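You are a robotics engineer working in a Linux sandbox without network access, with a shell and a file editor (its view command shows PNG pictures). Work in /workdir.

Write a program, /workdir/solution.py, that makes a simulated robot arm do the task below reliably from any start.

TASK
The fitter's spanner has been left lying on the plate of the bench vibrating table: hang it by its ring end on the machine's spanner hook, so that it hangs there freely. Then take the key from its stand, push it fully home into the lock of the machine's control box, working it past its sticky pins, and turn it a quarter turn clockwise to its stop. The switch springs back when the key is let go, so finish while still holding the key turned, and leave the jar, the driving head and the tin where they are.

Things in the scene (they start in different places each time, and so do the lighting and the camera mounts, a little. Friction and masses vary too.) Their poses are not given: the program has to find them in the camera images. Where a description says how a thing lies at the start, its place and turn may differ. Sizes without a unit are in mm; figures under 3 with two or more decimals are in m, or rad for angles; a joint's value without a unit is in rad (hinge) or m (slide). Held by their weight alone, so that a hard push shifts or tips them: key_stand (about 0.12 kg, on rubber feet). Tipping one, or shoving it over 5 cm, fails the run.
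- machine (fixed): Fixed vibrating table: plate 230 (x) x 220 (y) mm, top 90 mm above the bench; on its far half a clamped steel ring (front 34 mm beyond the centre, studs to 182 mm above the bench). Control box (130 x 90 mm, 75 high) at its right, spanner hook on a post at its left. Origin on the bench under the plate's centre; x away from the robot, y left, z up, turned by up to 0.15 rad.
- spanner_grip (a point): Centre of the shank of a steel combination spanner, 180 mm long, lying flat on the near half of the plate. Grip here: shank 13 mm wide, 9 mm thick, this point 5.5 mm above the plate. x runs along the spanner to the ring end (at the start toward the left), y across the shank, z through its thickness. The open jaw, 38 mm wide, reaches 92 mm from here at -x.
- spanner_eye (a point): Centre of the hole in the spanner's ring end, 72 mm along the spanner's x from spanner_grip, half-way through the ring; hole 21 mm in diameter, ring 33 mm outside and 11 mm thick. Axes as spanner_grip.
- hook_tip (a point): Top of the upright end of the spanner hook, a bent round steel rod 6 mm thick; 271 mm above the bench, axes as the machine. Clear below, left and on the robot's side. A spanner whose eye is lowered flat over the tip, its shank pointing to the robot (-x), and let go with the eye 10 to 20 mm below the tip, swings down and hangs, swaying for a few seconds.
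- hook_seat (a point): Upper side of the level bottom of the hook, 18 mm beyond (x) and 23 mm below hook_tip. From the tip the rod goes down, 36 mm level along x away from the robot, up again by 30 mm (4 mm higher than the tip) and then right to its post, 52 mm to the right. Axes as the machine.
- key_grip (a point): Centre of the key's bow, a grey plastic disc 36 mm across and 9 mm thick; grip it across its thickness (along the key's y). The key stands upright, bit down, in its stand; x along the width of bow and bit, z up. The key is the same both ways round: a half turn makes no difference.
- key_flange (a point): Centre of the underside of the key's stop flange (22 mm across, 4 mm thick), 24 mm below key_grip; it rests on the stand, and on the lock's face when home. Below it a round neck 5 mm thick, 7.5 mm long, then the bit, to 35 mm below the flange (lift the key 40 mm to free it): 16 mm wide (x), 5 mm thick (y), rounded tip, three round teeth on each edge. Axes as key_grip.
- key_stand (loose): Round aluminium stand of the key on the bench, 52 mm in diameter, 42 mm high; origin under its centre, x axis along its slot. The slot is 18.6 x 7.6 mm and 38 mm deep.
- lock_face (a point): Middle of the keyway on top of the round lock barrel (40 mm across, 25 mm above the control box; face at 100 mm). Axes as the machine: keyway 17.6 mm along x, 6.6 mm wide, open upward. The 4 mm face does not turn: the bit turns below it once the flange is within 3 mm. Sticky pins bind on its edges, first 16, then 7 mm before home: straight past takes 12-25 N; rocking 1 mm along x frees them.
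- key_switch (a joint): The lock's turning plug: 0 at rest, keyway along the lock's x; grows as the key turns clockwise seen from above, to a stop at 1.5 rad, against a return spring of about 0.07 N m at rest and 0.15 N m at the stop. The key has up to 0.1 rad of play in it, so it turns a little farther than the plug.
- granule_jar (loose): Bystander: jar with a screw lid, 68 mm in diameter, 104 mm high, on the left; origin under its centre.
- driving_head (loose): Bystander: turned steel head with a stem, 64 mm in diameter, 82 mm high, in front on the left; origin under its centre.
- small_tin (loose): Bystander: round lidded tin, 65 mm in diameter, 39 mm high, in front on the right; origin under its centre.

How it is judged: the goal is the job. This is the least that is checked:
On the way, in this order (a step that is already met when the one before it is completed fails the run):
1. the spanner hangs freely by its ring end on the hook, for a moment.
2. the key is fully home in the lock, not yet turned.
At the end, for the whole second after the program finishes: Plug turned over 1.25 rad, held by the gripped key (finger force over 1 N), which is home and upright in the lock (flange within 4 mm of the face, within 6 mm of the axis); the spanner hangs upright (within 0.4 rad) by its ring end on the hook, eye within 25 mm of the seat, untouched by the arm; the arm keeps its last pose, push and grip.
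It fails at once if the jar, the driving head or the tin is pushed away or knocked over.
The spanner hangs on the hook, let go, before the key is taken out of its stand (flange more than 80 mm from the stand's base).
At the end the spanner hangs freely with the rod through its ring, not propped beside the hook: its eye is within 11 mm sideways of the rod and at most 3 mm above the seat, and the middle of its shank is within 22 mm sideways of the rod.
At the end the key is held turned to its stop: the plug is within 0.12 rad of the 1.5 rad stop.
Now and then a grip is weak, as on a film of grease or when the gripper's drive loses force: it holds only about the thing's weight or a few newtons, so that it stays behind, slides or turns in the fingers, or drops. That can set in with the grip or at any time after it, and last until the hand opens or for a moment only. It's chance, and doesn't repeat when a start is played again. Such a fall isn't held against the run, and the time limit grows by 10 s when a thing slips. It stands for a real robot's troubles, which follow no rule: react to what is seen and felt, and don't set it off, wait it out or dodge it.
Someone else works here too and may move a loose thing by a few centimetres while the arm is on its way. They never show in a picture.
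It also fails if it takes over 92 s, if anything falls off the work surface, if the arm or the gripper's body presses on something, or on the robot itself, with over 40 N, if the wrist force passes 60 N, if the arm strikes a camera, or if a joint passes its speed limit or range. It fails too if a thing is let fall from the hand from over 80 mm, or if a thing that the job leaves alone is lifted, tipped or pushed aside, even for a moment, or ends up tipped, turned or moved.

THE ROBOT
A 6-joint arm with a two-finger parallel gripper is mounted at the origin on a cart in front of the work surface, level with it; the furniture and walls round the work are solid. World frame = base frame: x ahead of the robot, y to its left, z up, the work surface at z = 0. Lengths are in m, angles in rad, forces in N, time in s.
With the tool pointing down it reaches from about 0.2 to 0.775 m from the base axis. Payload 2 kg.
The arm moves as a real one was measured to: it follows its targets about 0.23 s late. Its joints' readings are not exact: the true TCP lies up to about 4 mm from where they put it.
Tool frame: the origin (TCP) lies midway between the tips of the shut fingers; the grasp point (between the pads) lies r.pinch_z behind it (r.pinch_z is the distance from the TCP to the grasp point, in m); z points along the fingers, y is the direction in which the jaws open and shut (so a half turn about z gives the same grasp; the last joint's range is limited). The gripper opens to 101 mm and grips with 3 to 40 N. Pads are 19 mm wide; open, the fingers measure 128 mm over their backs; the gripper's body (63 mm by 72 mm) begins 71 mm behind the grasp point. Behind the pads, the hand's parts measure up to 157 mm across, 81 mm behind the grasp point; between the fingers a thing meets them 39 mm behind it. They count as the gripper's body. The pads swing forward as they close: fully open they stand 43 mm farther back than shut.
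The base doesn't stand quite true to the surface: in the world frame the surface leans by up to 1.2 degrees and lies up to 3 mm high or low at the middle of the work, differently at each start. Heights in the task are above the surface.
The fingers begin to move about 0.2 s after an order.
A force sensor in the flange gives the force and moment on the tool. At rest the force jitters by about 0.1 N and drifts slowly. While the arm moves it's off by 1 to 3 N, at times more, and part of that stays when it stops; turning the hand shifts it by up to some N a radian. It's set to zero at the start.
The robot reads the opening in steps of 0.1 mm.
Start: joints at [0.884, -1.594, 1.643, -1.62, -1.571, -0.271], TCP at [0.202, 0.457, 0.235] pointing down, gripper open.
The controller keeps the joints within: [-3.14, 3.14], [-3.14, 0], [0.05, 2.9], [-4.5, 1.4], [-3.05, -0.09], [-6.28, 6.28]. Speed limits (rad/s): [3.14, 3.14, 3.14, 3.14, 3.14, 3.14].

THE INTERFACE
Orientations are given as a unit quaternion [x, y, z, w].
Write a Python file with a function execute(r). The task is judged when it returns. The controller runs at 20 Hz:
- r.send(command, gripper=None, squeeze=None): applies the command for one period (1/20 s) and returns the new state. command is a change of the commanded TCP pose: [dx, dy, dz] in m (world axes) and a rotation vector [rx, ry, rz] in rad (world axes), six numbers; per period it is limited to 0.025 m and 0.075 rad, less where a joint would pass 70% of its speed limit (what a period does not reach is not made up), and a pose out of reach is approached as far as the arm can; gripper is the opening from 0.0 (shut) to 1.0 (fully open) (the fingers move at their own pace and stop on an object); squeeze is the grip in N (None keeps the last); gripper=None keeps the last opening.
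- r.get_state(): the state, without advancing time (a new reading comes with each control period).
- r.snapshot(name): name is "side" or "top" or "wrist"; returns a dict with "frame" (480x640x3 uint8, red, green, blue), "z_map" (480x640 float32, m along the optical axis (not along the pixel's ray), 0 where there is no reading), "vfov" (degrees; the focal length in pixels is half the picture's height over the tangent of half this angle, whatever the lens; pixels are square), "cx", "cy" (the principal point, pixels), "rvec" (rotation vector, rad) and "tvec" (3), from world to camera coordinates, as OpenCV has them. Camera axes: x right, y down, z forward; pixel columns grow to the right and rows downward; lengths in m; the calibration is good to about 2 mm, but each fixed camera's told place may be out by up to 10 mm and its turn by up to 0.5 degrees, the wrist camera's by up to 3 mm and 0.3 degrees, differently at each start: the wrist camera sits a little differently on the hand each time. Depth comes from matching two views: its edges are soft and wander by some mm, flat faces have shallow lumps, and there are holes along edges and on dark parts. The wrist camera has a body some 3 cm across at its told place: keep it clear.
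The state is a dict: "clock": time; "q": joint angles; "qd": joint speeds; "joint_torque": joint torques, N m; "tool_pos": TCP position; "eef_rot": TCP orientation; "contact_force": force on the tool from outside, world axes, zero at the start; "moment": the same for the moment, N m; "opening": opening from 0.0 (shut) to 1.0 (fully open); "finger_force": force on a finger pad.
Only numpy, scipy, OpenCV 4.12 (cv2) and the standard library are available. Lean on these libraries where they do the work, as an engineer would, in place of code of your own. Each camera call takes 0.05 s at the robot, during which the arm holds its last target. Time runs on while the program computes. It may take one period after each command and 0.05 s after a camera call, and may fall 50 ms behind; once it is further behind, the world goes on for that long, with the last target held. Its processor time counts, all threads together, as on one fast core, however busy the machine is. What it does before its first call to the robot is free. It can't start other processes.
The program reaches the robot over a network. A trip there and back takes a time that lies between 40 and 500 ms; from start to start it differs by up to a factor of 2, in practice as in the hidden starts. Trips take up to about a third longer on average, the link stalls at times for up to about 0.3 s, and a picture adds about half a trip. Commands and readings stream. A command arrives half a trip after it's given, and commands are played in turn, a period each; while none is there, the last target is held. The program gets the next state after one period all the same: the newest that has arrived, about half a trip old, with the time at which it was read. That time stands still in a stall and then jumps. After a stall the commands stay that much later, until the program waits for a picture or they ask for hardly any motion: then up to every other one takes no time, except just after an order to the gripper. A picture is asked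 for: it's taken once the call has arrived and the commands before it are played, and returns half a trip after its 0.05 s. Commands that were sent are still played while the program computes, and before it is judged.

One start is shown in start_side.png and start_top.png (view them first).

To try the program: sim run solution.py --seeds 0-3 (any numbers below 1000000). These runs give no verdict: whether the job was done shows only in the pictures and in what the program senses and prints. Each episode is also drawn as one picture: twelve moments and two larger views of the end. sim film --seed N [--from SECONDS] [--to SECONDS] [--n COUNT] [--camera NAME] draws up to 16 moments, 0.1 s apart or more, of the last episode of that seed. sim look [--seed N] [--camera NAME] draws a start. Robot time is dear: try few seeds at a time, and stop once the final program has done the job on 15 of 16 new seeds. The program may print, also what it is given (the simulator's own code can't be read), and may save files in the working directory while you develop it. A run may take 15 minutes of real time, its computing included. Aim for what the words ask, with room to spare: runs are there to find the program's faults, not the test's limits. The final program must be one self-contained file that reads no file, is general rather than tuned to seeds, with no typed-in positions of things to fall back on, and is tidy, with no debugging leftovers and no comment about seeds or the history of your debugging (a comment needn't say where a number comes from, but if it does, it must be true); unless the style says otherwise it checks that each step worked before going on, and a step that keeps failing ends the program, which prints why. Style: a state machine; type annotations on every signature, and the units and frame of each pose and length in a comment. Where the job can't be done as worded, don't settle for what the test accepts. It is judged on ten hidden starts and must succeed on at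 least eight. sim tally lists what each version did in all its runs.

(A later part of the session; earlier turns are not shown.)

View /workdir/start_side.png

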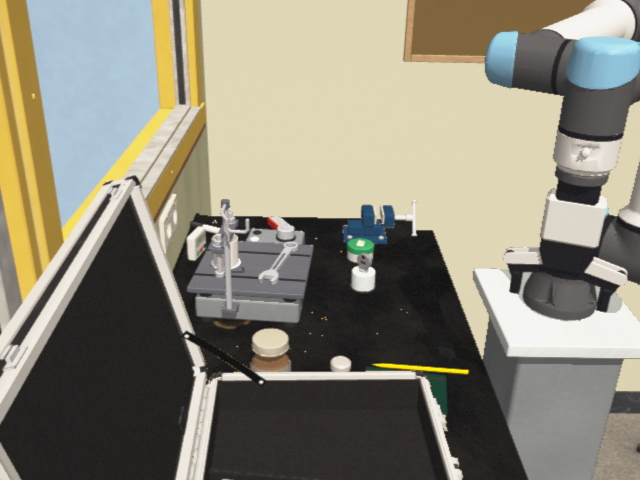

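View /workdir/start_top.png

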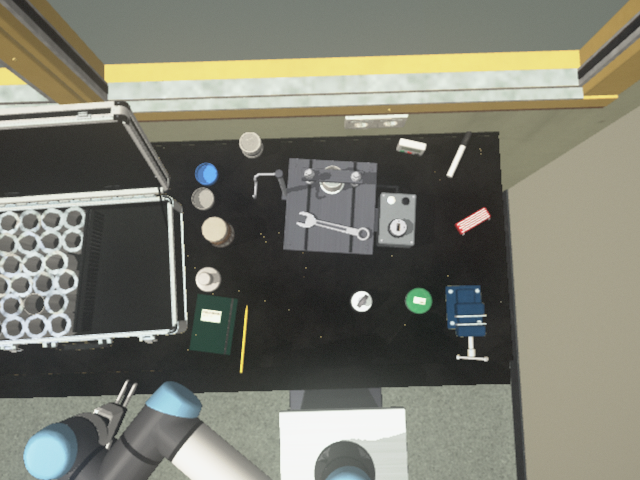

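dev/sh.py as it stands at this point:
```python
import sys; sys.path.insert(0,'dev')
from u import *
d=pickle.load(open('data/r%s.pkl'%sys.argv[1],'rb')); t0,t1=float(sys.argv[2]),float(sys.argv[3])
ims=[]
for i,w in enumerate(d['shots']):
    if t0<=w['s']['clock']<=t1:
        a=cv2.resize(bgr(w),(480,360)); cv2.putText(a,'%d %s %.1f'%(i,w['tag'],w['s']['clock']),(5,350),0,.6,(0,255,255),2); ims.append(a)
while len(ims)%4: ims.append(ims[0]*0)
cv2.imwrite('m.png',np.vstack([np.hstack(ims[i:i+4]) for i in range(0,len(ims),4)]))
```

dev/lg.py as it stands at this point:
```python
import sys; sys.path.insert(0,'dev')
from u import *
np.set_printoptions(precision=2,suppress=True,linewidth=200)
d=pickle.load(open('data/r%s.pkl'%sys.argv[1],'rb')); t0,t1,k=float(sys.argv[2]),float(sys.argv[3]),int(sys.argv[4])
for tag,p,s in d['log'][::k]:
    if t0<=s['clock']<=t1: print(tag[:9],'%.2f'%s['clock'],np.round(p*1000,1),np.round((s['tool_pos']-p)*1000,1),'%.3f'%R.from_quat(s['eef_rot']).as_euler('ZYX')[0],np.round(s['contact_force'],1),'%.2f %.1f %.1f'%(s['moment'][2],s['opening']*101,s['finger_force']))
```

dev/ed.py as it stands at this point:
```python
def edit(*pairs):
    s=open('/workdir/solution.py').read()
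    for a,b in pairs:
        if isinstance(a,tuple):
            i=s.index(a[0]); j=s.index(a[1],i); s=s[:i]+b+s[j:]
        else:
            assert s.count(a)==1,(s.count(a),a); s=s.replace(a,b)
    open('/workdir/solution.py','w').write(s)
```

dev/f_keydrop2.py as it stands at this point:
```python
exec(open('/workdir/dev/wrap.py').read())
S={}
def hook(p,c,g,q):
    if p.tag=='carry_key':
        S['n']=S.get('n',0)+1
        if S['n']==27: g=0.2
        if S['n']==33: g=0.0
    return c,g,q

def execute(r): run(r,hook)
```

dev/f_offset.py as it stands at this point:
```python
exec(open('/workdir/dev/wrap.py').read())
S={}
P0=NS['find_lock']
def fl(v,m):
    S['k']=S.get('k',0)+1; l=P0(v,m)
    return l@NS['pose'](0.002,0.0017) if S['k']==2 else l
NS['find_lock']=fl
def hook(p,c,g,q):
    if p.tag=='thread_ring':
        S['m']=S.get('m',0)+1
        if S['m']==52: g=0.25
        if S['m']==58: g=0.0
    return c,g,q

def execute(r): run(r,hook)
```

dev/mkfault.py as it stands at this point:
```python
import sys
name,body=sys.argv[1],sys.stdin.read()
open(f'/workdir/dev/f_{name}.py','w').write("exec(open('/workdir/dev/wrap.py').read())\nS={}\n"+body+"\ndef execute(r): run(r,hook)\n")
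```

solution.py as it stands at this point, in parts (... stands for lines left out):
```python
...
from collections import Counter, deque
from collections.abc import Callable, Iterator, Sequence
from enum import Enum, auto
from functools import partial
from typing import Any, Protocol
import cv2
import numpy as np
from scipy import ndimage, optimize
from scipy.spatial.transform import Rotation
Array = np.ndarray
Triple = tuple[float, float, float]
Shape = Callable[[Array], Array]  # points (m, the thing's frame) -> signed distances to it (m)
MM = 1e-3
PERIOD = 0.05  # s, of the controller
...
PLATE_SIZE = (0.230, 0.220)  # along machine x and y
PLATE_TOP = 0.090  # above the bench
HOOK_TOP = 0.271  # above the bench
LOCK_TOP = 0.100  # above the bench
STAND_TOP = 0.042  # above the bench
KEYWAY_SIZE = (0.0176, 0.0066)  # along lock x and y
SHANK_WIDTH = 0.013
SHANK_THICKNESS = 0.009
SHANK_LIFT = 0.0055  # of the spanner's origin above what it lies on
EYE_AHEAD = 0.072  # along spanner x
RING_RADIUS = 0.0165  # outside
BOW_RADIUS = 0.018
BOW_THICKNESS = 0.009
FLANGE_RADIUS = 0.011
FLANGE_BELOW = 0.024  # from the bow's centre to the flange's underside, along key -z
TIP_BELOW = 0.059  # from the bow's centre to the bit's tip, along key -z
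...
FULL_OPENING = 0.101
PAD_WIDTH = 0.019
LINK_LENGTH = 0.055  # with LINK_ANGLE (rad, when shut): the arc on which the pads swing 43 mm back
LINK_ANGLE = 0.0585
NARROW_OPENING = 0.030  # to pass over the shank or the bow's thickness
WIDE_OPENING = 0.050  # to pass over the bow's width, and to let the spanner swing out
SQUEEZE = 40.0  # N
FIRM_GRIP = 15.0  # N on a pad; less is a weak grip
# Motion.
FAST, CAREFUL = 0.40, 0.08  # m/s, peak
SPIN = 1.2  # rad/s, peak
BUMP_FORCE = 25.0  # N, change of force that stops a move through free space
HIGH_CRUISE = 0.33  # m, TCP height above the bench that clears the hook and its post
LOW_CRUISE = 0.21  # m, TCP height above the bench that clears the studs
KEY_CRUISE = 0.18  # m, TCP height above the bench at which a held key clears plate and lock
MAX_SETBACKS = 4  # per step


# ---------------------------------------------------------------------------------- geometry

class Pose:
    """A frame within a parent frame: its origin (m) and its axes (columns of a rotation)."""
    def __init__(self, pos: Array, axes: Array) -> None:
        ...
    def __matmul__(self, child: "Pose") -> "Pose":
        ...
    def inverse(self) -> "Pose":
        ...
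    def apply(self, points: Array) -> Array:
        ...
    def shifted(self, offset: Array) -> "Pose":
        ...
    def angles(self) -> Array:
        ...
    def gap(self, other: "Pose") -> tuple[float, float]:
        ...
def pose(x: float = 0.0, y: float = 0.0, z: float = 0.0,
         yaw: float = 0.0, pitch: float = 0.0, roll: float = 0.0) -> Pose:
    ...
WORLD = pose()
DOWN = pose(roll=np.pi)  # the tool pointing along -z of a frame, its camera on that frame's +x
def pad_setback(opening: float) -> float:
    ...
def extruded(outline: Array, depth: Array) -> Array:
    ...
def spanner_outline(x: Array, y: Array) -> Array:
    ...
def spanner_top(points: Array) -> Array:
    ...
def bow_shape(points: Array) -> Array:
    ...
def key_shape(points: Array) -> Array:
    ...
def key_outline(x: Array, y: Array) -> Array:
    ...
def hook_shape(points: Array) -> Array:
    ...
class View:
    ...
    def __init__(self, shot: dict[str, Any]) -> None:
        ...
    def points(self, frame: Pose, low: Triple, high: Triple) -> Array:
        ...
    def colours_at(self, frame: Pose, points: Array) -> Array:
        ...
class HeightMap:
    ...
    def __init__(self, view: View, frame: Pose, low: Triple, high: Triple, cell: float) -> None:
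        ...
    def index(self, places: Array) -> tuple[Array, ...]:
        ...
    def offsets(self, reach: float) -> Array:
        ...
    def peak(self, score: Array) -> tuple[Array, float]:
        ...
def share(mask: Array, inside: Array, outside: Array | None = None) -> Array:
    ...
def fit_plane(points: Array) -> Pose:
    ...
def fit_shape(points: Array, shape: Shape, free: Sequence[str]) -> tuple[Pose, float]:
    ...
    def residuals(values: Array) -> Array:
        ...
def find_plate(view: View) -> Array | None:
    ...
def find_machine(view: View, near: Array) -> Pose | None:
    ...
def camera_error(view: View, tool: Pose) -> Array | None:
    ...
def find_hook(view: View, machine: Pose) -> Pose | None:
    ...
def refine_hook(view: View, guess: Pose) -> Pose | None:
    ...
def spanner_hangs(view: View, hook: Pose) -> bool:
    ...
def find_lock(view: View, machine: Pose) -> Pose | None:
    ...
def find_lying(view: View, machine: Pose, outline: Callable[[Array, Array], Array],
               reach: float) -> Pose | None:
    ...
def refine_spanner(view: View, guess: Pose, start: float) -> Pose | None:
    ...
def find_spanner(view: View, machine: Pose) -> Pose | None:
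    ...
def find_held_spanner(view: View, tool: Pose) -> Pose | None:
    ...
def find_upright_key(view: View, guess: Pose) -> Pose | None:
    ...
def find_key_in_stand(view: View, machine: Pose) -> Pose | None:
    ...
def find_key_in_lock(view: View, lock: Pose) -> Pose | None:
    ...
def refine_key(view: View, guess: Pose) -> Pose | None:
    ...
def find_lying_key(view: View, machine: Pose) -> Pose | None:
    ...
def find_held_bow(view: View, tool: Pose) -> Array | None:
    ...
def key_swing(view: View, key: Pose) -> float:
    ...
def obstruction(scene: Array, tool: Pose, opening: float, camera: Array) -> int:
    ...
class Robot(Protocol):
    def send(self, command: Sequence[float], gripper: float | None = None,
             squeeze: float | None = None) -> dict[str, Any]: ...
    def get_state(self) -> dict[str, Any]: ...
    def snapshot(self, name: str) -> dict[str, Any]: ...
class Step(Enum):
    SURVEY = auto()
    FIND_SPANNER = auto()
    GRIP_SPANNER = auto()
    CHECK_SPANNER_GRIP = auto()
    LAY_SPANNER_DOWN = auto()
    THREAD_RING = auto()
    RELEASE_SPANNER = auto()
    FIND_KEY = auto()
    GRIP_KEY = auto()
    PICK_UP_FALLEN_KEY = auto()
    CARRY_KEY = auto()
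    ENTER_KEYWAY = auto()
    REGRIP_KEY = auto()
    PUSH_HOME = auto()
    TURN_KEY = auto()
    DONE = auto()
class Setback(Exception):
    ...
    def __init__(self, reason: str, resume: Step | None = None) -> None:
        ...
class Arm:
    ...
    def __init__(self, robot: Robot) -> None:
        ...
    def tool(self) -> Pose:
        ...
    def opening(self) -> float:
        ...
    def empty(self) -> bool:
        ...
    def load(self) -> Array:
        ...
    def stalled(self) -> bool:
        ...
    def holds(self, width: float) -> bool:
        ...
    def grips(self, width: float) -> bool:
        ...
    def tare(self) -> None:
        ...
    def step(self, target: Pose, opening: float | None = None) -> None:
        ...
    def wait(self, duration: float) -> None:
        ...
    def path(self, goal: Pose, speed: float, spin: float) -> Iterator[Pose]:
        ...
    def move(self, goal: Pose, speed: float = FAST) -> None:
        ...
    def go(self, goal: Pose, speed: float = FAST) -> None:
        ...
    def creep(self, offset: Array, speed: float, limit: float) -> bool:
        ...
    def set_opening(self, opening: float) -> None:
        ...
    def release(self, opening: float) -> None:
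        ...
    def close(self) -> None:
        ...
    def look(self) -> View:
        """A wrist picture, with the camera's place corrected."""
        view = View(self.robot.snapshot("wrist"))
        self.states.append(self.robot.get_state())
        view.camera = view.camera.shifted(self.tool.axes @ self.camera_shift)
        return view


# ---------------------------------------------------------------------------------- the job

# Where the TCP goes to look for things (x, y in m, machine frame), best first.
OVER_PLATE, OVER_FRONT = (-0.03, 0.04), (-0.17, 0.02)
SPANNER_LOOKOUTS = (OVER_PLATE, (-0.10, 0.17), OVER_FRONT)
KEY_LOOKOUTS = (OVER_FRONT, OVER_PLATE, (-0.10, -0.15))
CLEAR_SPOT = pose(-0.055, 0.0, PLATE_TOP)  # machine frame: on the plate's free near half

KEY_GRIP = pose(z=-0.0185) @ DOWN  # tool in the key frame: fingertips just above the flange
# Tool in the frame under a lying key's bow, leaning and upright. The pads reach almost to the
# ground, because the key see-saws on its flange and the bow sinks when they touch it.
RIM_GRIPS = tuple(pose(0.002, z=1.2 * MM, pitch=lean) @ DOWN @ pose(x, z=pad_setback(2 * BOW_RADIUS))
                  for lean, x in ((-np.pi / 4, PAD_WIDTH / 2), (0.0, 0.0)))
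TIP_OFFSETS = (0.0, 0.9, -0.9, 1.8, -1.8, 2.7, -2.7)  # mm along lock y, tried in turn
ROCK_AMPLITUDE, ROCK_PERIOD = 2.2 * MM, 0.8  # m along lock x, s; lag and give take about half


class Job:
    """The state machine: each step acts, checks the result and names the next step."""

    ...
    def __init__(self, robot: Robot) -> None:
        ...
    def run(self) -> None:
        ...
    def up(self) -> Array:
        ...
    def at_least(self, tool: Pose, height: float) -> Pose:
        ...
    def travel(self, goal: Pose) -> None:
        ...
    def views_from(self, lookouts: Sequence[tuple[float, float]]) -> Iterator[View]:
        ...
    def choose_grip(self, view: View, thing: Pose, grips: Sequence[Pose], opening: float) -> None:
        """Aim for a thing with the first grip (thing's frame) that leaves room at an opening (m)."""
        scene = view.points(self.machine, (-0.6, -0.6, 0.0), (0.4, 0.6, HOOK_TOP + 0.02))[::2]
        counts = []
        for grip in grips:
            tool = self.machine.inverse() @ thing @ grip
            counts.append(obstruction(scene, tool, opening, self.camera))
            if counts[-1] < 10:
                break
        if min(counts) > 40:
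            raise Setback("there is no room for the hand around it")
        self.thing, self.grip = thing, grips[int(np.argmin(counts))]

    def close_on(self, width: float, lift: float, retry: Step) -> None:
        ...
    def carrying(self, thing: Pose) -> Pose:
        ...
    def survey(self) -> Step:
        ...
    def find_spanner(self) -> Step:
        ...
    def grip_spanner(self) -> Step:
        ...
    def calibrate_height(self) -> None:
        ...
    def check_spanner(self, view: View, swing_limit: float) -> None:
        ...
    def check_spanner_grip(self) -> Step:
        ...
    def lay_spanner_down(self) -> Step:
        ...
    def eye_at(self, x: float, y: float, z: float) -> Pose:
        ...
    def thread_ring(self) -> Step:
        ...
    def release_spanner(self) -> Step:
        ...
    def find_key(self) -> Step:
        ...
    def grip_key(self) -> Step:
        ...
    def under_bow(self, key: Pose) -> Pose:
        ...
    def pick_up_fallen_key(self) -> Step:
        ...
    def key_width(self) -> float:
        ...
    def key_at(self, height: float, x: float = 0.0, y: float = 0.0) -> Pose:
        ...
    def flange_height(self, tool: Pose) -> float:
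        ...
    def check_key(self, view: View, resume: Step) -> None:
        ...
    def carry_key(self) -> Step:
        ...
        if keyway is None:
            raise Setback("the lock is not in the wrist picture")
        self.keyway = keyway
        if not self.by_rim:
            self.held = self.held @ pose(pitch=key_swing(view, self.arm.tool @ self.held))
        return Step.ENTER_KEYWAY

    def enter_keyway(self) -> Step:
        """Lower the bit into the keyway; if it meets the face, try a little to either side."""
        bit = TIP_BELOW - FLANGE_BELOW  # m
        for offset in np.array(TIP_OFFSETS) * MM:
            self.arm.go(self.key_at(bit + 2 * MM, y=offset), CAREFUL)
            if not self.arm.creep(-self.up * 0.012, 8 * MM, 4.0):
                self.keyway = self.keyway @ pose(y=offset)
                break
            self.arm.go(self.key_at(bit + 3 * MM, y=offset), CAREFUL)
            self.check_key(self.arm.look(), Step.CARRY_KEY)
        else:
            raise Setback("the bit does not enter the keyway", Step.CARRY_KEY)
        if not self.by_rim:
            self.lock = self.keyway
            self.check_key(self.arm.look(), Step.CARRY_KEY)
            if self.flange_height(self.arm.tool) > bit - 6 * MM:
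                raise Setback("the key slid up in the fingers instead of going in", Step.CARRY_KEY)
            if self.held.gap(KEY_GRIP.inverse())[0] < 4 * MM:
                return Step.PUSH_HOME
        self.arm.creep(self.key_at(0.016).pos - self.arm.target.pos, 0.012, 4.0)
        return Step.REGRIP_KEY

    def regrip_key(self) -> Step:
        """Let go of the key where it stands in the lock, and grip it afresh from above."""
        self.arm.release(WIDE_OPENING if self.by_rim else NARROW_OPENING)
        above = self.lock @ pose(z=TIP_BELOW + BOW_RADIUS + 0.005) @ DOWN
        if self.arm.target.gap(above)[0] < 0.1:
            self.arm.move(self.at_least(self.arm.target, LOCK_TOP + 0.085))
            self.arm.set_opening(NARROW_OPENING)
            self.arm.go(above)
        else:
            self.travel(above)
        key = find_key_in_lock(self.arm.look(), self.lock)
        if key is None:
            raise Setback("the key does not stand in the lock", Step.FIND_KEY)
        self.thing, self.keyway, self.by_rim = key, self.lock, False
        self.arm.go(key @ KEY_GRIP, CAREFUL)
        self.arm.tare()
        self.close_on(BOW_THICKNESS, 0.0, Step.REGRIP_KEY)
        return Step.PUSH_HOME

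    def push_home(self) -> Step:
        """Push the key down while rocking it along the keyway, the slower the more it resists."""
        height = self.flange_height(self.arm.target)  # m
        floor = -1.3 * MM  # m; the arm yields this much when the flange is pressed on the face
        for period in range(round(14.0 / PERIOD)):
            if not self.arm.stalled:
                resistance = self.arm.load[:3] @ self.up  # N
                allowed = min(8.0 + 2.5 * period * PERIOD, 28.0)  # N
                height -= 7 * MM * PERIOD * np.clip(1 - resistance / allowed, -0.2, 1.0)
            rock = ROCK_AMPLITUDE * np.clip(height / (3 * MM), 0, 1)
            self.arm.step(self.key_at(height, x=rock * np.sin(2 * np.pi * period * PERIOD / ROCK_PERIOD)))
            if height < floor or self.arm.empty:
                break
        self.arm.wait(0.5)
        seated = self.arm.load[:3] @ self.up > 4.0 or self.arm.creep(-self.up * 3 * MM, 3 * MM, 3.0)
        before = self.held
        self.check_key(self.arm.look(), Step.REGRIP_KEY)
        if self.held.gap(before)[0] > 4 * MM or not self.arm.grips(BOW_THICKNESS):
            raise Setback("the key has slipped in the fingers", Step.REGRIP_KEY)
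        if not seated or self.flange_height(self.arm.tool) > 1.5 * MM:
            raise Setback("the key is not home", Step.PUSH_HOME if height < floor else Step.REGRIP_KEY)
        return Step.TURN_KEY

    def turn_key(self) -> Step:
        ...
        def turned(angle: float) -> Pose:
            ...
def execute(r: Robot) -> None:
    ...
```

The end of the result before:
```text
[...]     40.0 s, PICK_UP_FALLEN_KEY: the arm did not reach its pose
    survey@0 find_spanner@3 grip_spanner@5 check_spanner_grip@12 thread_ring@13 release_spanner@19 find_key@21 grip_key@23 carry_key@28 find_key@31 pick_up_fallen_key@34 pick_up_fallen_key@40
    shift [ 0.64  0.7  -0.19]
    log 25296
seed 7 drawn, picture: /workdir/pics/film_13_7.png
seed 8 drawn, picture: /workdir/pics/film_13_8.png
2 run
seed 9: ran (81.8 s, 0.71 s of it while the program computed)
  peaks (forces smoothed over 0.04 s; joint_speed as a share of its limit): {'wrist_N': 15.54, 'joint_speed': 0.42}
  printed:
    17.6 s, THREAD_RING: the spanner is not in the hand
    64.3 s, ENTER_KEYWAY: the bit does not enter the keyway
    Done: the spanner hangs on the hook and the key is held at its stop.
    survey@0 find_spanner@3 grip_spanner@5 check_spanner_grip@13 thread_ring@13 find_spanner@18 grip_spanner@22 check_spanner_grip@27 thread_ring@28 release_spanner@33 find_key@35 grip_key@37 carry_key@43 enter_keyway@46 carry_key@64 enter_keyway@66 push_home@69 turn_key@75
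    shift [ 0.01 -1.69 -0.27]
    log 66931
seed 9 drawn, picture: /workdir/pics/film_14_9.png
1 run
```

```bash
cd /workdir; python3 dev/sh.py 25296 31 99; python3 dev/lg.py 25296 35 41 4; python3 dev/lg.py 66931 46 64 5; sim film --seed 8 --from 35 --to 40.3 --n 8 --camera side; sim film --seed 8 --from 36 --to 40.3 --n 4 --camera top; python3 -c "
import pickle,numpy as np
d=pickle.load(open('data/r25296.pkl','rb'))
for t,p,s in d['log'][::6]:
  if s['clock']>35: print(s['clock'],s['q'].round(2),s['joint_torque'].round(1))"
```

View /workdir/pics/film_13_8.png

```text
pick_up_f 35.04 [426.7  15.2 290.5] [28.5 34.1 22.9] -0.095 [-1.2  4.8 -0.4] -0.05 50.0 0.0
pick_up_f 35.24 [402.3 -14.7 271.1] [33.2 39.6 26.9] -0.249 [-2.1  5.6  0.1] -0.05 50.0 0.0
pick_up_f 35.44 [377.8 -44.7 251.7] [34.4 41.2 27.7] -0.429 [-0.2  3.8 -0.5] -0.05 50.0 0.0
pick_up_f 35.64 [355.7 -71.7 234.2] [32.4 38.6 25.1] -0.616 [ 0.1  5.3 -1.6] -0.04 50.0 0.0
pick_up_f 35.84 [338.6 -92.6 220.7] [26.9 31.7 19.8] -0.792 [ 1.2  6.  -2.5] -0.04 50.0 0.0
pick_up_f 36.04 [ 328.9 -104.6  213. ] [17.6 20.6 12.2] -0.940 [ 0.7  7.1 -2.8] -0.03 50.0 0.0
pick_up_f 36.24 [ 327.5 -106.2  205.4] [ 6.3  7.2 10.3] -1.040 [ 1.4  6.  -1.7] -0.01 50.0 0.0
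pick_up_f 36.44 [ 327.3 -106.4  163.3] [ 1.8  1.7 44.5] -1.079 [ 0.3  6.1 -2.4] 0.01 50.0 0.0
pick_up_f 36.64 [ 327.  -106.7  104.6] [ 2.1  0.5 72.8] -1.088 [ 0.   6.9 -2.3] -0.01 50.0 0.0
pick_up_f 36.84 [ 326.7 -107.    55.9] [ 3.9 -0.1 69.7] -1.090 [-0.1  7.5 -3.7] 0.01 50.0 0.0
pick_up_f 37.03 [ 326.7 -107.1   41.8] [ 3.8 -0.3 34.5] -1.089 [ 1.3  6.9 -2.3] 0.01 50.0 0.0
pick_up_f 37.23 [ 326.7 -107.1   41.8] [ 1.2 -0.1  7.4] -1.088 [ 0.3  5.9 -3.3] -0.00 50.0 0.0
pick_up_f 37.44 [ 326.7 -107.1   41.8] [ 0.2 -0.   1.2] -1.089 [ 1.4  7.2 -3.2] -0.00 50.0 0.0
pick_up_f 37.64 [ 326.7 -107.1   41.8] [ 0.4 -0.1  0.5] -1.090 [ 1.   6.4 -2.9] 0.00 50.0 0.0
pick_up_f 37.84 [ 326.7 -107.1   41.8] [ 0.6 -0.1  0.4] -1.090 [ 0.9  6.4 -2.9] 0.00 50.0 0.0
pick_up_f 38.04 [ 326.7 -107.1   41.8] [ 0.6 -0.1  0.4] -1.090 [ 1.   6.9 -2.8] 0.01 50.0 0.0
pick_up_f 38.24 [ 326.7 -107.1   41.8] [ 0.6 -0.1  0.4] -1.090 [ 0.8  6.6 -2.9] 0.01 50.0 0.0
pick_up_f 38.44 [ 326.7 -107.1   41.8] [ 0.6 -0.1  0.4] -1.090 [ 0.9  7.  -2.9] 0.01 50.0 0.0
pick_up_f 38.64 [ 326.7 -107.1   41.8] [ 0.6 -0.1  0.4] -1.090 [ 0.9  6.9 -3. ] 0.00 50.0 0.0
pick_up_f 38.84 [ 326.7 -107.1   41.8] [ 0.5 -0.1  0.3] -1.090 [ 0.8  6.9 -3.1] 0.02 50.0 0.0
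pick_up_f 39.04 [ 326.7 -107.1   41.8] [ 0.5 -0.1  0.3] -1.090 [ 1.1  6.6 -3.2] 0.00 50.0 0.0
pick_up_f 39.24 [ 326.7 -107.1   41.8] [ 0.5 -0.1  0.3] -1.090 [ 0.9  6.7 -3.3] 0.02 50.0 0.0
pick_up_f 39.43 [ 326.7 -107.1   41.8] [ 0.5 -0.1  0.3] -1.090 [ 1.2  6.9 -3. ] 0.00 50.0 0.0
pick_up_f 39.63 [ 326.7 -107.1   41.8] [ 0.5 -0.1  0.3] -1.090 [ 0.9  6.7 -2.9] 0.01 50.0 0.0
pick_up_f 39.84 [ 326.7 -107.1   41.8] [ 0.5 -0.1  0.3] -1.090 [ 0.9  6.5 -2.9] 0.01 50.0 0.0
pick_up_f 40.04 [ 326.7 -107.1   41.8] [ 0.5 -0.1  0.3] -1.090 [ 1.1  6.8 -3.1] 0.01 50.0 0.0
pick_up_f 40.24 [ 326.7 -107.1   41.8] [ 0.5 -0.1  0.3] -1.090 [ 1.1  6.7 -3. ] 0.02 50.0 0.0
enter_key 46.08 [ 635.6 -171.7  146.8] [-14.8  -1.6  11.6] 0.087 [-2.6 -2.  -0.9] 0.05 8.0 34.1
enter_key 46.33 [ 641.3 -171.1  142.3] [-7.5 -0.8  5.9] 0.087 [-2.7 -1.7 -1.1] 0.04 8.0 34.1
enter_key 46.58 [ 641.3 -171.1  142.3] [-1.2 -0.1  0.8] 0.087 [-1.8 -1.8 -0.5] 0.06 8.0 34.1
enter_key 46.83 [ 641.3 -171.1  141.9] [-0.2  0.   0.4] 0.087 [-2.1 -1.8 -0.9] 0.04 8.0 34.1
enter_key 47.08 [ 641.3 -171.1  139.9] [-0.   0.   1.8] 0.087 [-2.1 -1.9 -0.6] 0.04 8.0 34.1
enter_key 47.33 [ 641.3 -171.1  137.9] [-0.   0.   2.1] 0.087 [-1.8 -1.6 -0.3] 0.04 8.0 34.1
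enter_key 47.58 [ 641.3 -171.1  135.9] [-0.   0.   2.1] 0.087 [-1.7 -2.1  0.1] 0.06 8.0 34.1
enter_key 47.83 [ 641.3 -171.1  133.9] [-0.  -0.   2.1] 0.087 [-2.1 -1.5  1. ] 0.05 8.0 34.3
enter_key 48.08 [ 641.3 -171.1  136.8] [-0.2 -0.3 -2.2] 0.087 [-6.5 -2.   6.5] 0.02 8.0 35.3
enter_key 48.33 [ 641.3 -171.1  143.3] [-0.1 -0.1 -5.8] 0.087 [-1.7 -1.2 -1.3] 0.05 8.0 34.2
enter_key 48.58 [ 641.3 -171.1  143.3] [-0.  -0.  -0.9] 0.087 [-1.7 -1.5 -1. ] 0.05 8.0 34.2
enter_key 49.02 [ 641.1 -170.2  142.6] [ 0.2 -0.9  0.6] 0.087 [-1.9 -1.8 -1.1] 0.05 8.0 34.2
enter_key 49.27 [ 641.1 -170.2  142.6] [ 0.  -0.3  0.2] 0.087 [-2.  -1.6 -0.9] 0.05 8.0 34.2
enter_key 49.52 [ 641.1 -170.2  140.6] [ 0.  -0.   1.7] 0.087 [-2.1 -1.5 -1. ] 0.06 8.0 34.2
enter_key 49.77 [ 641.1 -170.2  138.6] [-0.   0.   2.1] 0.087 [-1.9 -2.  -0.8] 0.04 8.0 34.2
enter_key 50.02 [ 641.  -170.2  136.6] [ 0.  -0.1  2.2] 0.087 [-1.8 -2.4  0.8] 0.05 8.0 34.3
enter_key 50.27 [ 641.  -170.3  134.6] [ 0.1 -0.4  2.3] 0.086 [-1.8 -4.   0.4] 0.06 8.0 34.2
enter_key 50.52 [ 641.  -170.3  132.6] [ 0.  -0.5  2.6] 0.086 [-4.2 -3.8  5. ] 0.05 8.0 35.1
enter_key 50.77 [ 641.1 -170.2  143.6] [-0.6 -0.6 -8.8] 0.086 [-4.4 -4.7 -0.3] 0.05 8.0 34.2
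enter_key 51.02 [ 641.1 -170.2  143.6] [ 0.  -0.  -2.1] 0.087 [-1.4 -1.8 -0.8] 0.04 8.0 34.4
enter_key 51.47 [ 641.1 -170.2  143.6] [-0.   0.  -0.1] 0.087 [-1.9 -1.8 -1.4] 0.05 8.0 34.4
enter_key 51.72 [ 641.3 -172.   142.5] [-0.1  1.2  0.7] 0.087 [-2.  -2.  -0.6] 0.05 8.0 34.4
enter_key 51.97 [ 641.3 -172.   142.1] [-0.1  0.2  0.4] 0.087 [-1.9 -1.7 -0.8] 0.05 8.0 34.4
enter_key 52.22 [ 641.3 -172.   140.1] [-0.   0.   1.8] 0.087 [-2.1 -2.  -0.8] 0.05 8.0 34.4
enter_key 52.47 [ 641.2 -172.   138.1] [-0.   0.   2.1] 0.087 [-1.8 -1.6 -1. ] 0.04 8.0 34.4
enter_key 52.72 [ 641.2 -172.   136.1] [-0.   0.   2.1] 0.087 [-1.7 -2.1 -0.4] 0.05 8.0 34.4
enter_key 52.97 [ 641.2 -172.   134.1] [-0.   0.   2.1] 0.087 [-2.1 -1.7 -0.7] 0.04 8.0 34.4
enter_key 53.22 [ 641.2 -172.   136.8] [-0.2 -0.2 -2.2] 0.087 [-5.9 -1.9  5.3] 0.02 8.0 35.4
enter_key 53.47 [ 641.3 -172.   143.5] [-0.1 -0.  -5.8] 0.087 [-2.  -1.9 -2.3] 0.03 8.0 34.4
enter_key 53.72 [ 641.3 -172.   143.5] [-0.  -0.  -0.9] 0.087 [-1.7 -1.9 -1.4] 0.05 8.0 34.4
enter_key 54.17 [ 641.2 -170.   142.8] [ 0.1 -2.   0.7] 0.087 [-1.8 -1.7 -1.1] 0.05 8.0 34.4
enter_key 54.42 [ 641.1 -169.3  142.5] [ 0.  -1.1  0.3] 0.087 [-2.  -1.6 -0.9] 0.04 8.0 34.4
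enter_key 54.67 [ 641.1 -169.3  141.7] [-0.  -0.1  0.8] 0.087 [-1.7 -1.6 -1. ] 0.05 8.0 34.4
enter_key 54.92 [ 641.1 -169.3  139.7] [-0.   0.   1.9] 0.087 [-1.7 -1.9 -0.9] 0.04 8.0 34.4
enter_key 55.17 [ 641.1 -169.3  137.7] [-0.   0.   2.1] 0.087 [-1.7 -2.  -0.1] 0.05 8.0 34.4
enter_key 55.42 [ 641.1 -169.3  135.7] [ 0.2 -0.6  2.6] 0.086 [-1.  -5.2  2.8] 0.06 8.0 34.8
enter_key 55.67 [ 641.1 -169.4  133.7] [ 0.1 -0.9  2.5] 0.086 [-1.5 -6.8  1. ] 0.05 8.0 34.4
enter_key 55.92 [ 641.1 -169.3  139.7] [ 0.  -1.1 -4.6] 0.086 [-4.6 -7.   7.3] 0.04 8.0 35.6
enter_key 56.17 [ 641.2 -169.3  143.5] [-0.  -0.5 -4.1] 0.086 [-1.4 -1.8 -1.3] 0.07 8.0 35.0
enter_key 56.42 [ 641.2 -169.3  143.5] [-0.  -0.  -0.6] 0.087 [-1.8 -1.6 -1.4] 0.04 8.0 35.0
enter_key 56.87 [ 641.4 -172.9  142.6] [-0.3  3.5  0.8] 0.087 [-1.7 -1.8 -1.1] 0.05 8.0 35.0
enter_key 57.12 [ 641.4 -172.9  142.6] [-0.1  1.   0.2] 0.087 [-1.9 -1.6 -0.7] 0.05 8.0 35.0
enter_key 57.37 [ 641.4 -172.9  141.8] [-0.   0.1  0.8] 0.087 [-1.7 -2.  -0.3] 0.05 8.0 35.0
enter_key 57.62 [ 641.4 -172.9  139.8] [-0.   0.   1.9] 0.087 [-1.4 -1.6 -0.6] 0.05 8.0 35.0
enter_key 57.87 [ 641.4 -172.9  137.8] [-0.   0.   2.1] 0.087 [-1.3 -1.1 -0.5] 0.04 8.0 35.0
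enter_key 58.12 [ 641.3 -172.9  135.8] [-0.   0.   2.1] 0.087 [-1.5 -1.6 -0.4] 0.04 8.0 35.0
enter_key 58.37 [ 641.3 -172.9  133.8] [0.  0.1 2.2] 0.087 [-2.2 -0.6  1.5] 0.04 8.0 35.3
enter_key 58.62 [ 641.4 -172.9  139.6] [-0.3 -0.1 -5.1] 0.087 [-6.6 -0.7  4.9] 0.01 8.0 36.0
enter_key 58.87 [ 641.4 -172.8  143.6] [-0.  -0.  -4.2] 0.087 [-1.2 -1.7 -0.7] 0.04 8.0 35.0
enter_key 59.12 [ 641.4 -172.8  143.6] [-0.   0.  -0.6] 0.087 [-1.7 -2.1 -1.4] 0.06 8.0 35.0
enter_key 59.57 [ 641.2 -168.4  142.5] [ 0.2 -4.4  1. ] 0.087 [-2.2 -1.9 -1.5] 0.04 8.0 35.0
enter_key 59.82 [ 641.2 -168.4  142.5] [ 0.  -1.2  0.2] 0.087 [-1.5 -1.7 -1.1] 0.05 8.0 35.0
enter_key 60.07 [ 641.1 -168.4  142.1] [-0.  -0.1  0.4] 0.087 [-2.  -1.4 -1.1] 0.06 8.0 35.0
enter_key 60.32 [ 641.1 -168.4  140.1] [-0.   0.   1.8] 0.087 [-1.7 -2.2 -0.7] 0.06 8.0 35.0
enter_key 60.57 [ 641.1 -168.4  138.1] [-0.   0.   2.1] 0.087 [-1.8 -1.3 -0.6] 0.04 8.0 35.0
enter_key 60.82 [ 641.1 -168.4  140.7] [ 0.4 -0.5 -1.5] 0.087 [-2.3 -3.4  8.4] 0.05 8.0 36.3
enter_key 61.07 [ 641.2 -168.4  143.5] [-0.  -0.1 -2.7] 0.087 [-1.2 -1.5 -0.7] 0.05 8.0 35.0
enter_key 61.32 [ 641.2 -168.4  143.5] [-0.   0.  -0.4] 0.087 [-1.9 -1.6 -1. ] 0.05 8.0 35.0
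enter_key 61.77 [ 641.4 -173.8  142.7] [-0.3  4.9  0.7] 0.087 [-1.5 -2.  -1. ] 0.05 8.0 35.0
enter_key 62.02 [ 641.4 -173.8  142.7] [-0.1  1.   0.1] 0.087 [-2.5 -1.6 -0.8] 0.05 8.0 35.0
enter_key 62.27 [ 641.4 -173.8  141.9] [-0.   0.1  0.8] 0.087 [-1.6 -1.5 -1.3] 0.05 8.0 35.0
enter_key 62.52 [ 641.4 -173.8  139.9] [-0.   0.   1.9] 0.087 [-1.8 -1.6 -0.9] 0.04 8.0 35.0
enter_key 62.77 [ 641.4 -173.8  137.9] [-0.   0.   2.1] 0.087 [-1.6 -1.4 -0.7] 0.04 8.0 35.0
enter_key 63.02 [ 641.4 -173.8  135.9] [0.1 0.3 2.2] 0.087 [-2.1  0.6  0.8] 0.04 8.0 35.2
enter_key 63.27 [ 641.4 -173.8  133.9] [0.  0.5 2.1] 0.087 [-2.6  1.2  1.9] 0.03 8.0 35.4
enter_key 63.52 [ 641.4 -173.8  139.7] [-0.2  0.4 -5. ] 0.087 [-6.3  2.   7.5] 0.02 8.0 36.2
enter_key 63.77 [ 641.4 -173.7  143.7] [-0.   0.2 -4.3] 0.087 [-1.8 -1.7 -1. ] 0.04 8.0 35.0
picture: /workdir/pics/part_3_8.png
picture: /workdir/pics/part_4_8.png
35.2417 [-0.25 -1.91  1.81 -1.69 -1.58  0.  ] [  0.8  -7.5 -22.   -2.8  -0.1   0.1]
35.5333 [-0.29 -2.12  2.08 -1.92 -1.67  0.2 ] [  2.2   3.6 -24.1  -2.8  -0.4   0.2]
35.8417 [-0.26 -2.24  2.31 -2.15 -1.88  0.46] [  0.7   9.  -25.4  -2.8  -0.5  -0. ]
36.1333 [-0.18 -2.25  2.44 -2.29 -2.09  0.68] [ -1.7   6.7 -25.4  -2.7  -0.4  -0.3]
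36.4417 [-0.14 -2.23  2.5  -2.36 -2.18  0.77] [ -1.1   7.9 -18.9  -3.1  -0.7  -0.2]
36.7333 [-0.14 -2.14  2.62 -2.57 -2.19  0.78] [ -0.7  10.3 -19.6  -3.3  -0.9   0. ]
37.0333 [-0.14 -1.86  2.77 -3.   -2.19  0.78] [  0.2  -6.5 -18.7  -2.4  -0.9  -0. ]
37.3417 [-0.14 -1.69  2.82 -3.22 -2.19  0.78] [  0.2  -9.3 -12.5  -2.5  -0.9  -0. ]
37.6417 [-0.14 -1.67  2.82 -3.24 -2.19  0.78] [-0.1 -6.2 -5.2 -3.2 -0.9  0. ]
37.9417 [-0.14 -1.67  2.82 -3.25 -2.19  0.78] [-0.1 -6.2 -3.7 -3.3 -0.8 -0. ]
38.2417 [-0.14 -1.67  2.82 -3.25 -2.19  0.78] [-0.1 -6.1 -3.6 -3.3 -0.9 -0.1]
38.5417 [-0.14 -1.67  2.82 -3.25 -2.19  0.78] [-0.2 -6.1 -3.6 -3.3 -0.9 -0. ]
38.8417 [-0.14 -1.67  2.82 -3.25 -2.19  0.78] [-0.1 -6.2  1.3 -3.7 -0.9  0. ]
39.1417 [-0.14 -1.67  2.82 -3.25 -2.19  0.78] [-0.  -6.2  2.6 -3.8 -0.9 -0. ]
39.4333 [-0.14 -1.67  2.82 -3.25 -2.19  0.78] [-0.1 -6.1  2.8 -3.8 -0.9  0.1]
39.7417 [-0.14 -1.67  2.82 -3.25 -2.19  0.78] [-0.  -6.2  2.8 -3.8 -0.8 -0. ]
40.0417 [-0.14 -1.67  2.82 -3.25 -2.19  0.78] [-0.1 -6.1  2.8 -3.7 -0.9  0. ]
```

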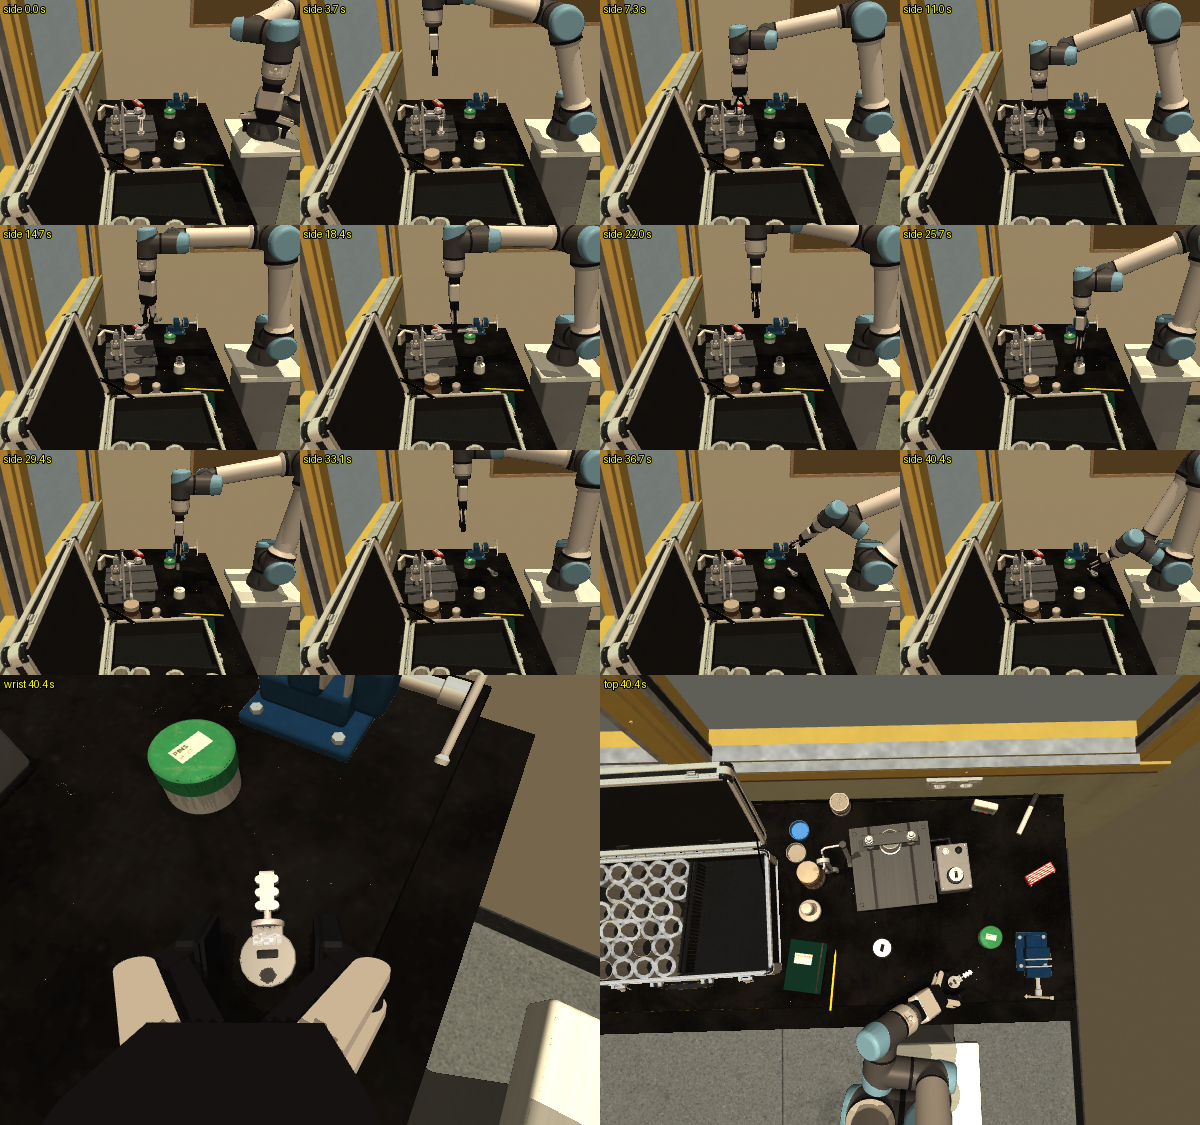

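```bash
cd /workdir; cat > /tmp/e.py <<'E'
import sys; sys.path.insert(0,'dev')
from ed import edit
edit(
('''            tool = self.machine.inverse() @ thing @ grip
            counts.append(obstruction(scene, tool, opening, self.camera))
''','''            tool = thing @ grip
            wrist = np.hypot(*(tool @ pose(z=-WRIST_BEHIND)).pos[:2])  # m from the base axis
            count = obstruction(scene, self.machine.inverse() @ tool, opening, self.camera)
            counts.append(count if WRIST_REACH[0] < wrist < WRIST_REACH[1] else np.inf)
'''),
('MAX_SETBACKS = 4','''WRIST_BEHIND = 0.33  # m, along tool -z
WRIST_REACH = (0.28, 0.76)  # m from the base axis; nearer, the wrist folds onto the upper arm
MAX_SETBACKS = 4'''),
('(0.0, 0.9, -0.9, 1.8, -1.8, 2.7, -2.7)','(0.0, 2.0, -2.0, 4.0, -4.0)'),
(('    def enter_keyway','    def regrip_key'),'''    def enter_keyway(self) -> Step:
        """Lower the bit's tip into the keyway; if it meets the face, try to either side."""
        bit = TIP_BELOW - FLANGE_BELOW  # m
        for offset in np.array(TIP_OFFSETS) * MM:
            self.arm.go(self.key_at(bit + 2 * MM, y=offset), CAREFUL)
            self.arm.creep(-self.up * 0.012, 8 * MM, 4.0)
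            if not self.by_rim:
                self.check_key(self.arm.look(), Step.CARRY_KEY)
            if self.flange_height(self.arm.target) < bit - 3.5 * MM:
                break
            self.arm.move(self.key_at(bit + 3 * MM, y=offset), CAREFUL)
        else:
            raise Setback("the bit does not enter the keyway", Step.CARRY_KEY)
        self.keyway = self.keyway @ pose(y=offset)
        if not self.by_rim and self.held.gap(KEY_GRIP.inverse())[0] < 4 * MM:
            return Step.PUSH_HOME
        self.rock_down(0.018)  # just short of the first pin, where the key stands by itself
        return Step.REGRIP_KEY

    def rock_down(self, goal: float) -> bool:
        """Work the flange down to a height (m, lock frame), and tell whether it got there.

        The key is rocked along the keyway to free the pins, advances the slower the more it
        resists, and gives way to side forces. The arm lags, so the height is the commanded one.
        """
        height = self.flange_height(self.arm.target)  # m
        for time in np.arange(0.0, 14.0, PERIOD):
            if height < goal or self.arm.empty:
                break
            if not self.arm.stalled:
                force = self.arm.load[:3] @ self.keyway.axes  # N, lock frame
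                allowed = min(8.0 + 2.5 * time, 28.0)  # N
                height -= 7 * MM * PERIOD * np.clip(1 - force[2] / allowed, -0.2, 1.0)
                side = force[:2] - np.clip(force[:2], -1.0, 1.0)
                self.keyway = self.keyway @ pose(*(side * 0.2 * MM * PERIOD))
            rock = ROCK_AMPLITUDE * np.clip((height - goal) / (4 * MM), 0, 1)  # m
            self.arm.step(self.key_at(height, x=rock * np.sin(2 * np.pi * time / ROCK_PERIOD)))
        self.arm.wait(0.5)
        return height < goal

'''),
(('    def push_home','        seated ='),'''    def push_home(self) -> Step:
        """Work the key past the pins until its flange is both felt and seen on the lock's face."""
        self.lock = self.keyway
        arrived = self.rock_down(-1.3 * MM)  # the arm yields about this much at the face
'''),
('Step.PUSH_HOME if height < floor else','Step.PUSH_HOME if arrived else'),
)
E
python3 /tmp/e.py
cat > dev/f_post.py <<'E'
exec(open('/workdir/dev/wrap.py').read())
def execute(r):
    keep={}
    def hook(p,c,g,q): keep['p']=p; return c,g,q
    run(r,hook)
    j=keep['p'].job; a=j.arm; pose=NS['pose']
    a.release(0.05); a.move(j.at_least(a.target,0.33))
    a.go(j.hook@pose(-0.16,0,0.03)@NS['DOWN'])
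    a.go(j.hook@pose(-0.13,0,-0.04,pitch=-1.0)@NS['DOWN'])
    w=r.snapshot('wrist'); v=NS['View'](w); v.camera=v.camera.shifted(a.tool.axes@a.camera_shift)
    pickle.dump((w['frame'],v.points(j.hook,(-.05,-.04,-.23),(.08,.035,.02))),open('/workdir/data/post.pkl','wb'))
E
python3 dev/mkfault.py keydrop3 <<'E'
def hook(p,c,g,q):
    if p.tag=='carry_key':
        S['n']=S.get('n',0)+1
        if S['n']==20: g=0.2
        if S['n']==26: g=0.0
    return c,g,q
E
sim run dev/f_keydrop2.py --seeds 8;  sim run dev/f_keydrop3.py --seeds 10; sim run dev/f_offset.py --seeds 9; sim run dev/f_post.py --seeds 11
python3 -c "
import pickle,cv2,numpy as np
f,P=pickle.load(open('data/post.pkl','rb')); a=np.zeros((720,700,3),np.uint8)
for p in P*2800: cv2.circle(a,(int(180+p[0]),int(70-p[2])),0,(0,255,255)); cv2.circle(a,(int(550-p[1]),int(70-p[2])),0,(0,255,255))
cv2.line(a,(550,0),(550,720),(0,0,255)); cv2.line(a,(0,134),(700,134),(0,0,255))
cv2.imwrite('m.png',np.hstack([cv2.resize(f[...,::-1],(960,720)),a]))"
```

View /workdir/m.png

```text
seed 8: ran (89.28 s, 0.92 s of it while the program computed)
  peaks (forces smoothed over 0.04 s; joint_speed as a share of its limit): {'wrist_N': 53.87, 'joint_speed': 0.66}
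  printed:
    31.1 s, CARRY_KEY: the key is not in the hand
    45.3 s, PICK_UP_FALLEN_KEY: the arm did not reach its pose
    46.6 s, PICK_UP_FALLEN_KEY: the hand bumped into something
    51.7 s, PICK_UP_FALLEN_KEY: the key is not where it was seen
    Done: the spanner hangs on the hook and the key is held at its stop.
    survey@0 find_spanner@3 grip_spanner@5 check_spanner_grip@12 thread_ring@13 release_spanner@19 find_key@21 grip_key@23 carry_key@28 find_key@31 pick_up_fallen_key@34 pick_up_fallen_key@45 pick_up_fallen_key@47 find_key@52 pick_up_fallen_key@55 carry_key@60 enter_keyway@64 regrip_key@71 push_home@77 turn_key@83
    shift [ 0.64  0.7  -0.23]
    log 25296
seed 8 drawn, picture: /workdir/pics/film_15_8.png
1 run
seed 10: ran (58.48 s, 1.19 s of it while the program computed)
  peaks (forces smoothed over 0.04 s; joint_speed as a share of its limit): {'wrist_N': 27.82, 'joint_speed': 0.47}
  printed:
    31.4 s, CARRY_KEY: the key is not in the hand
    34.3 s, FIND_KEY: there is no room for the hand around it
    43.9 s, PICK_UP_FALLEN_KEY: the fingers missed
    48.3 s, PICK_UP_FALLEN_KEY: the fingers missed
    52.7 s, PICK_UP_FALLEN_KEY: the fingers missed
    57.1 s, PICK_UP_FALLEN_KEY: the fingers missed
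    Giving up: PICK_UP_FALLEN_KEY keeps failing.
    survey@0 find_spanner@4 grip_spanner@5 check_spanner_grip@12 thread_ring@13 release_spanner@19 find_key@21 grip_key@23 carry_key@28 find_key@31 find_key@35 pick_up_fallen_key@37 pick_up_fallen_key@44 pick_up_fallen_key@48 pick_up_fallen_key@53
    shift [ 1.82  1.55 -2.15]
    log 95607
seed 10 drawn, picture: /workdir/pics/film_16_10.png
1 run
seed 9: ran (61.63 s, 0.68 s of it while the program computed)
  peaks (forces smoothed over 0.04 s; joint_speed as a share of its limit): {'wrist_N': 17.05, 'joint_speed': 0.42}
  printed:
    17.6 s, THREAD_RING: the spanner is not in the hand
    Done: the spanner hangs on the hook and the key is held at its stop.
    survey@0 find_spanner@3 grip_spanner@5 check_spanner_grip@13 thread_ring@13 find_spanner@18 grip_spanner@22 check_spanner_grip@27 thread_ring@28 release_spanner@33 find_key@35 grip_key@37 carry_key@42 enter_keyway@45 push_home@48 turn_key@55
    shift [ 0.01 -1.69 -0.27]
    log 66931
seed 9 drawn, picture: /workdir/pics/film_17_9.png
1 run
seed 11: ran (58.46 s, 0.23 s of it while the program computed)
  peaks (forces smoothed over 0.04 s; joint_speed as a share of its limit): {'wrist_N': 13.38, 'joint_speed': 0.62}
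  printed:
    13.7 s, GRIP_SPANNER: the grip is weak
    Done: the spanner hangs on the hook and the key is held at its stop.
    survey@0 find_spanner@3 grip_spanner@5 grip_spanner@14 check_spanner_grip@17 thread_ring@18 release_spanner@25 find_key@26 grip_key@29 carry_key@34 enter_keyway@36 push_home@39 turn_key@45
    shift [ 1.85 -1.49 -0.45]
    log 70397
seed 11 drawn, picture: /workdir/pics/film_18_11.png
1 run
```

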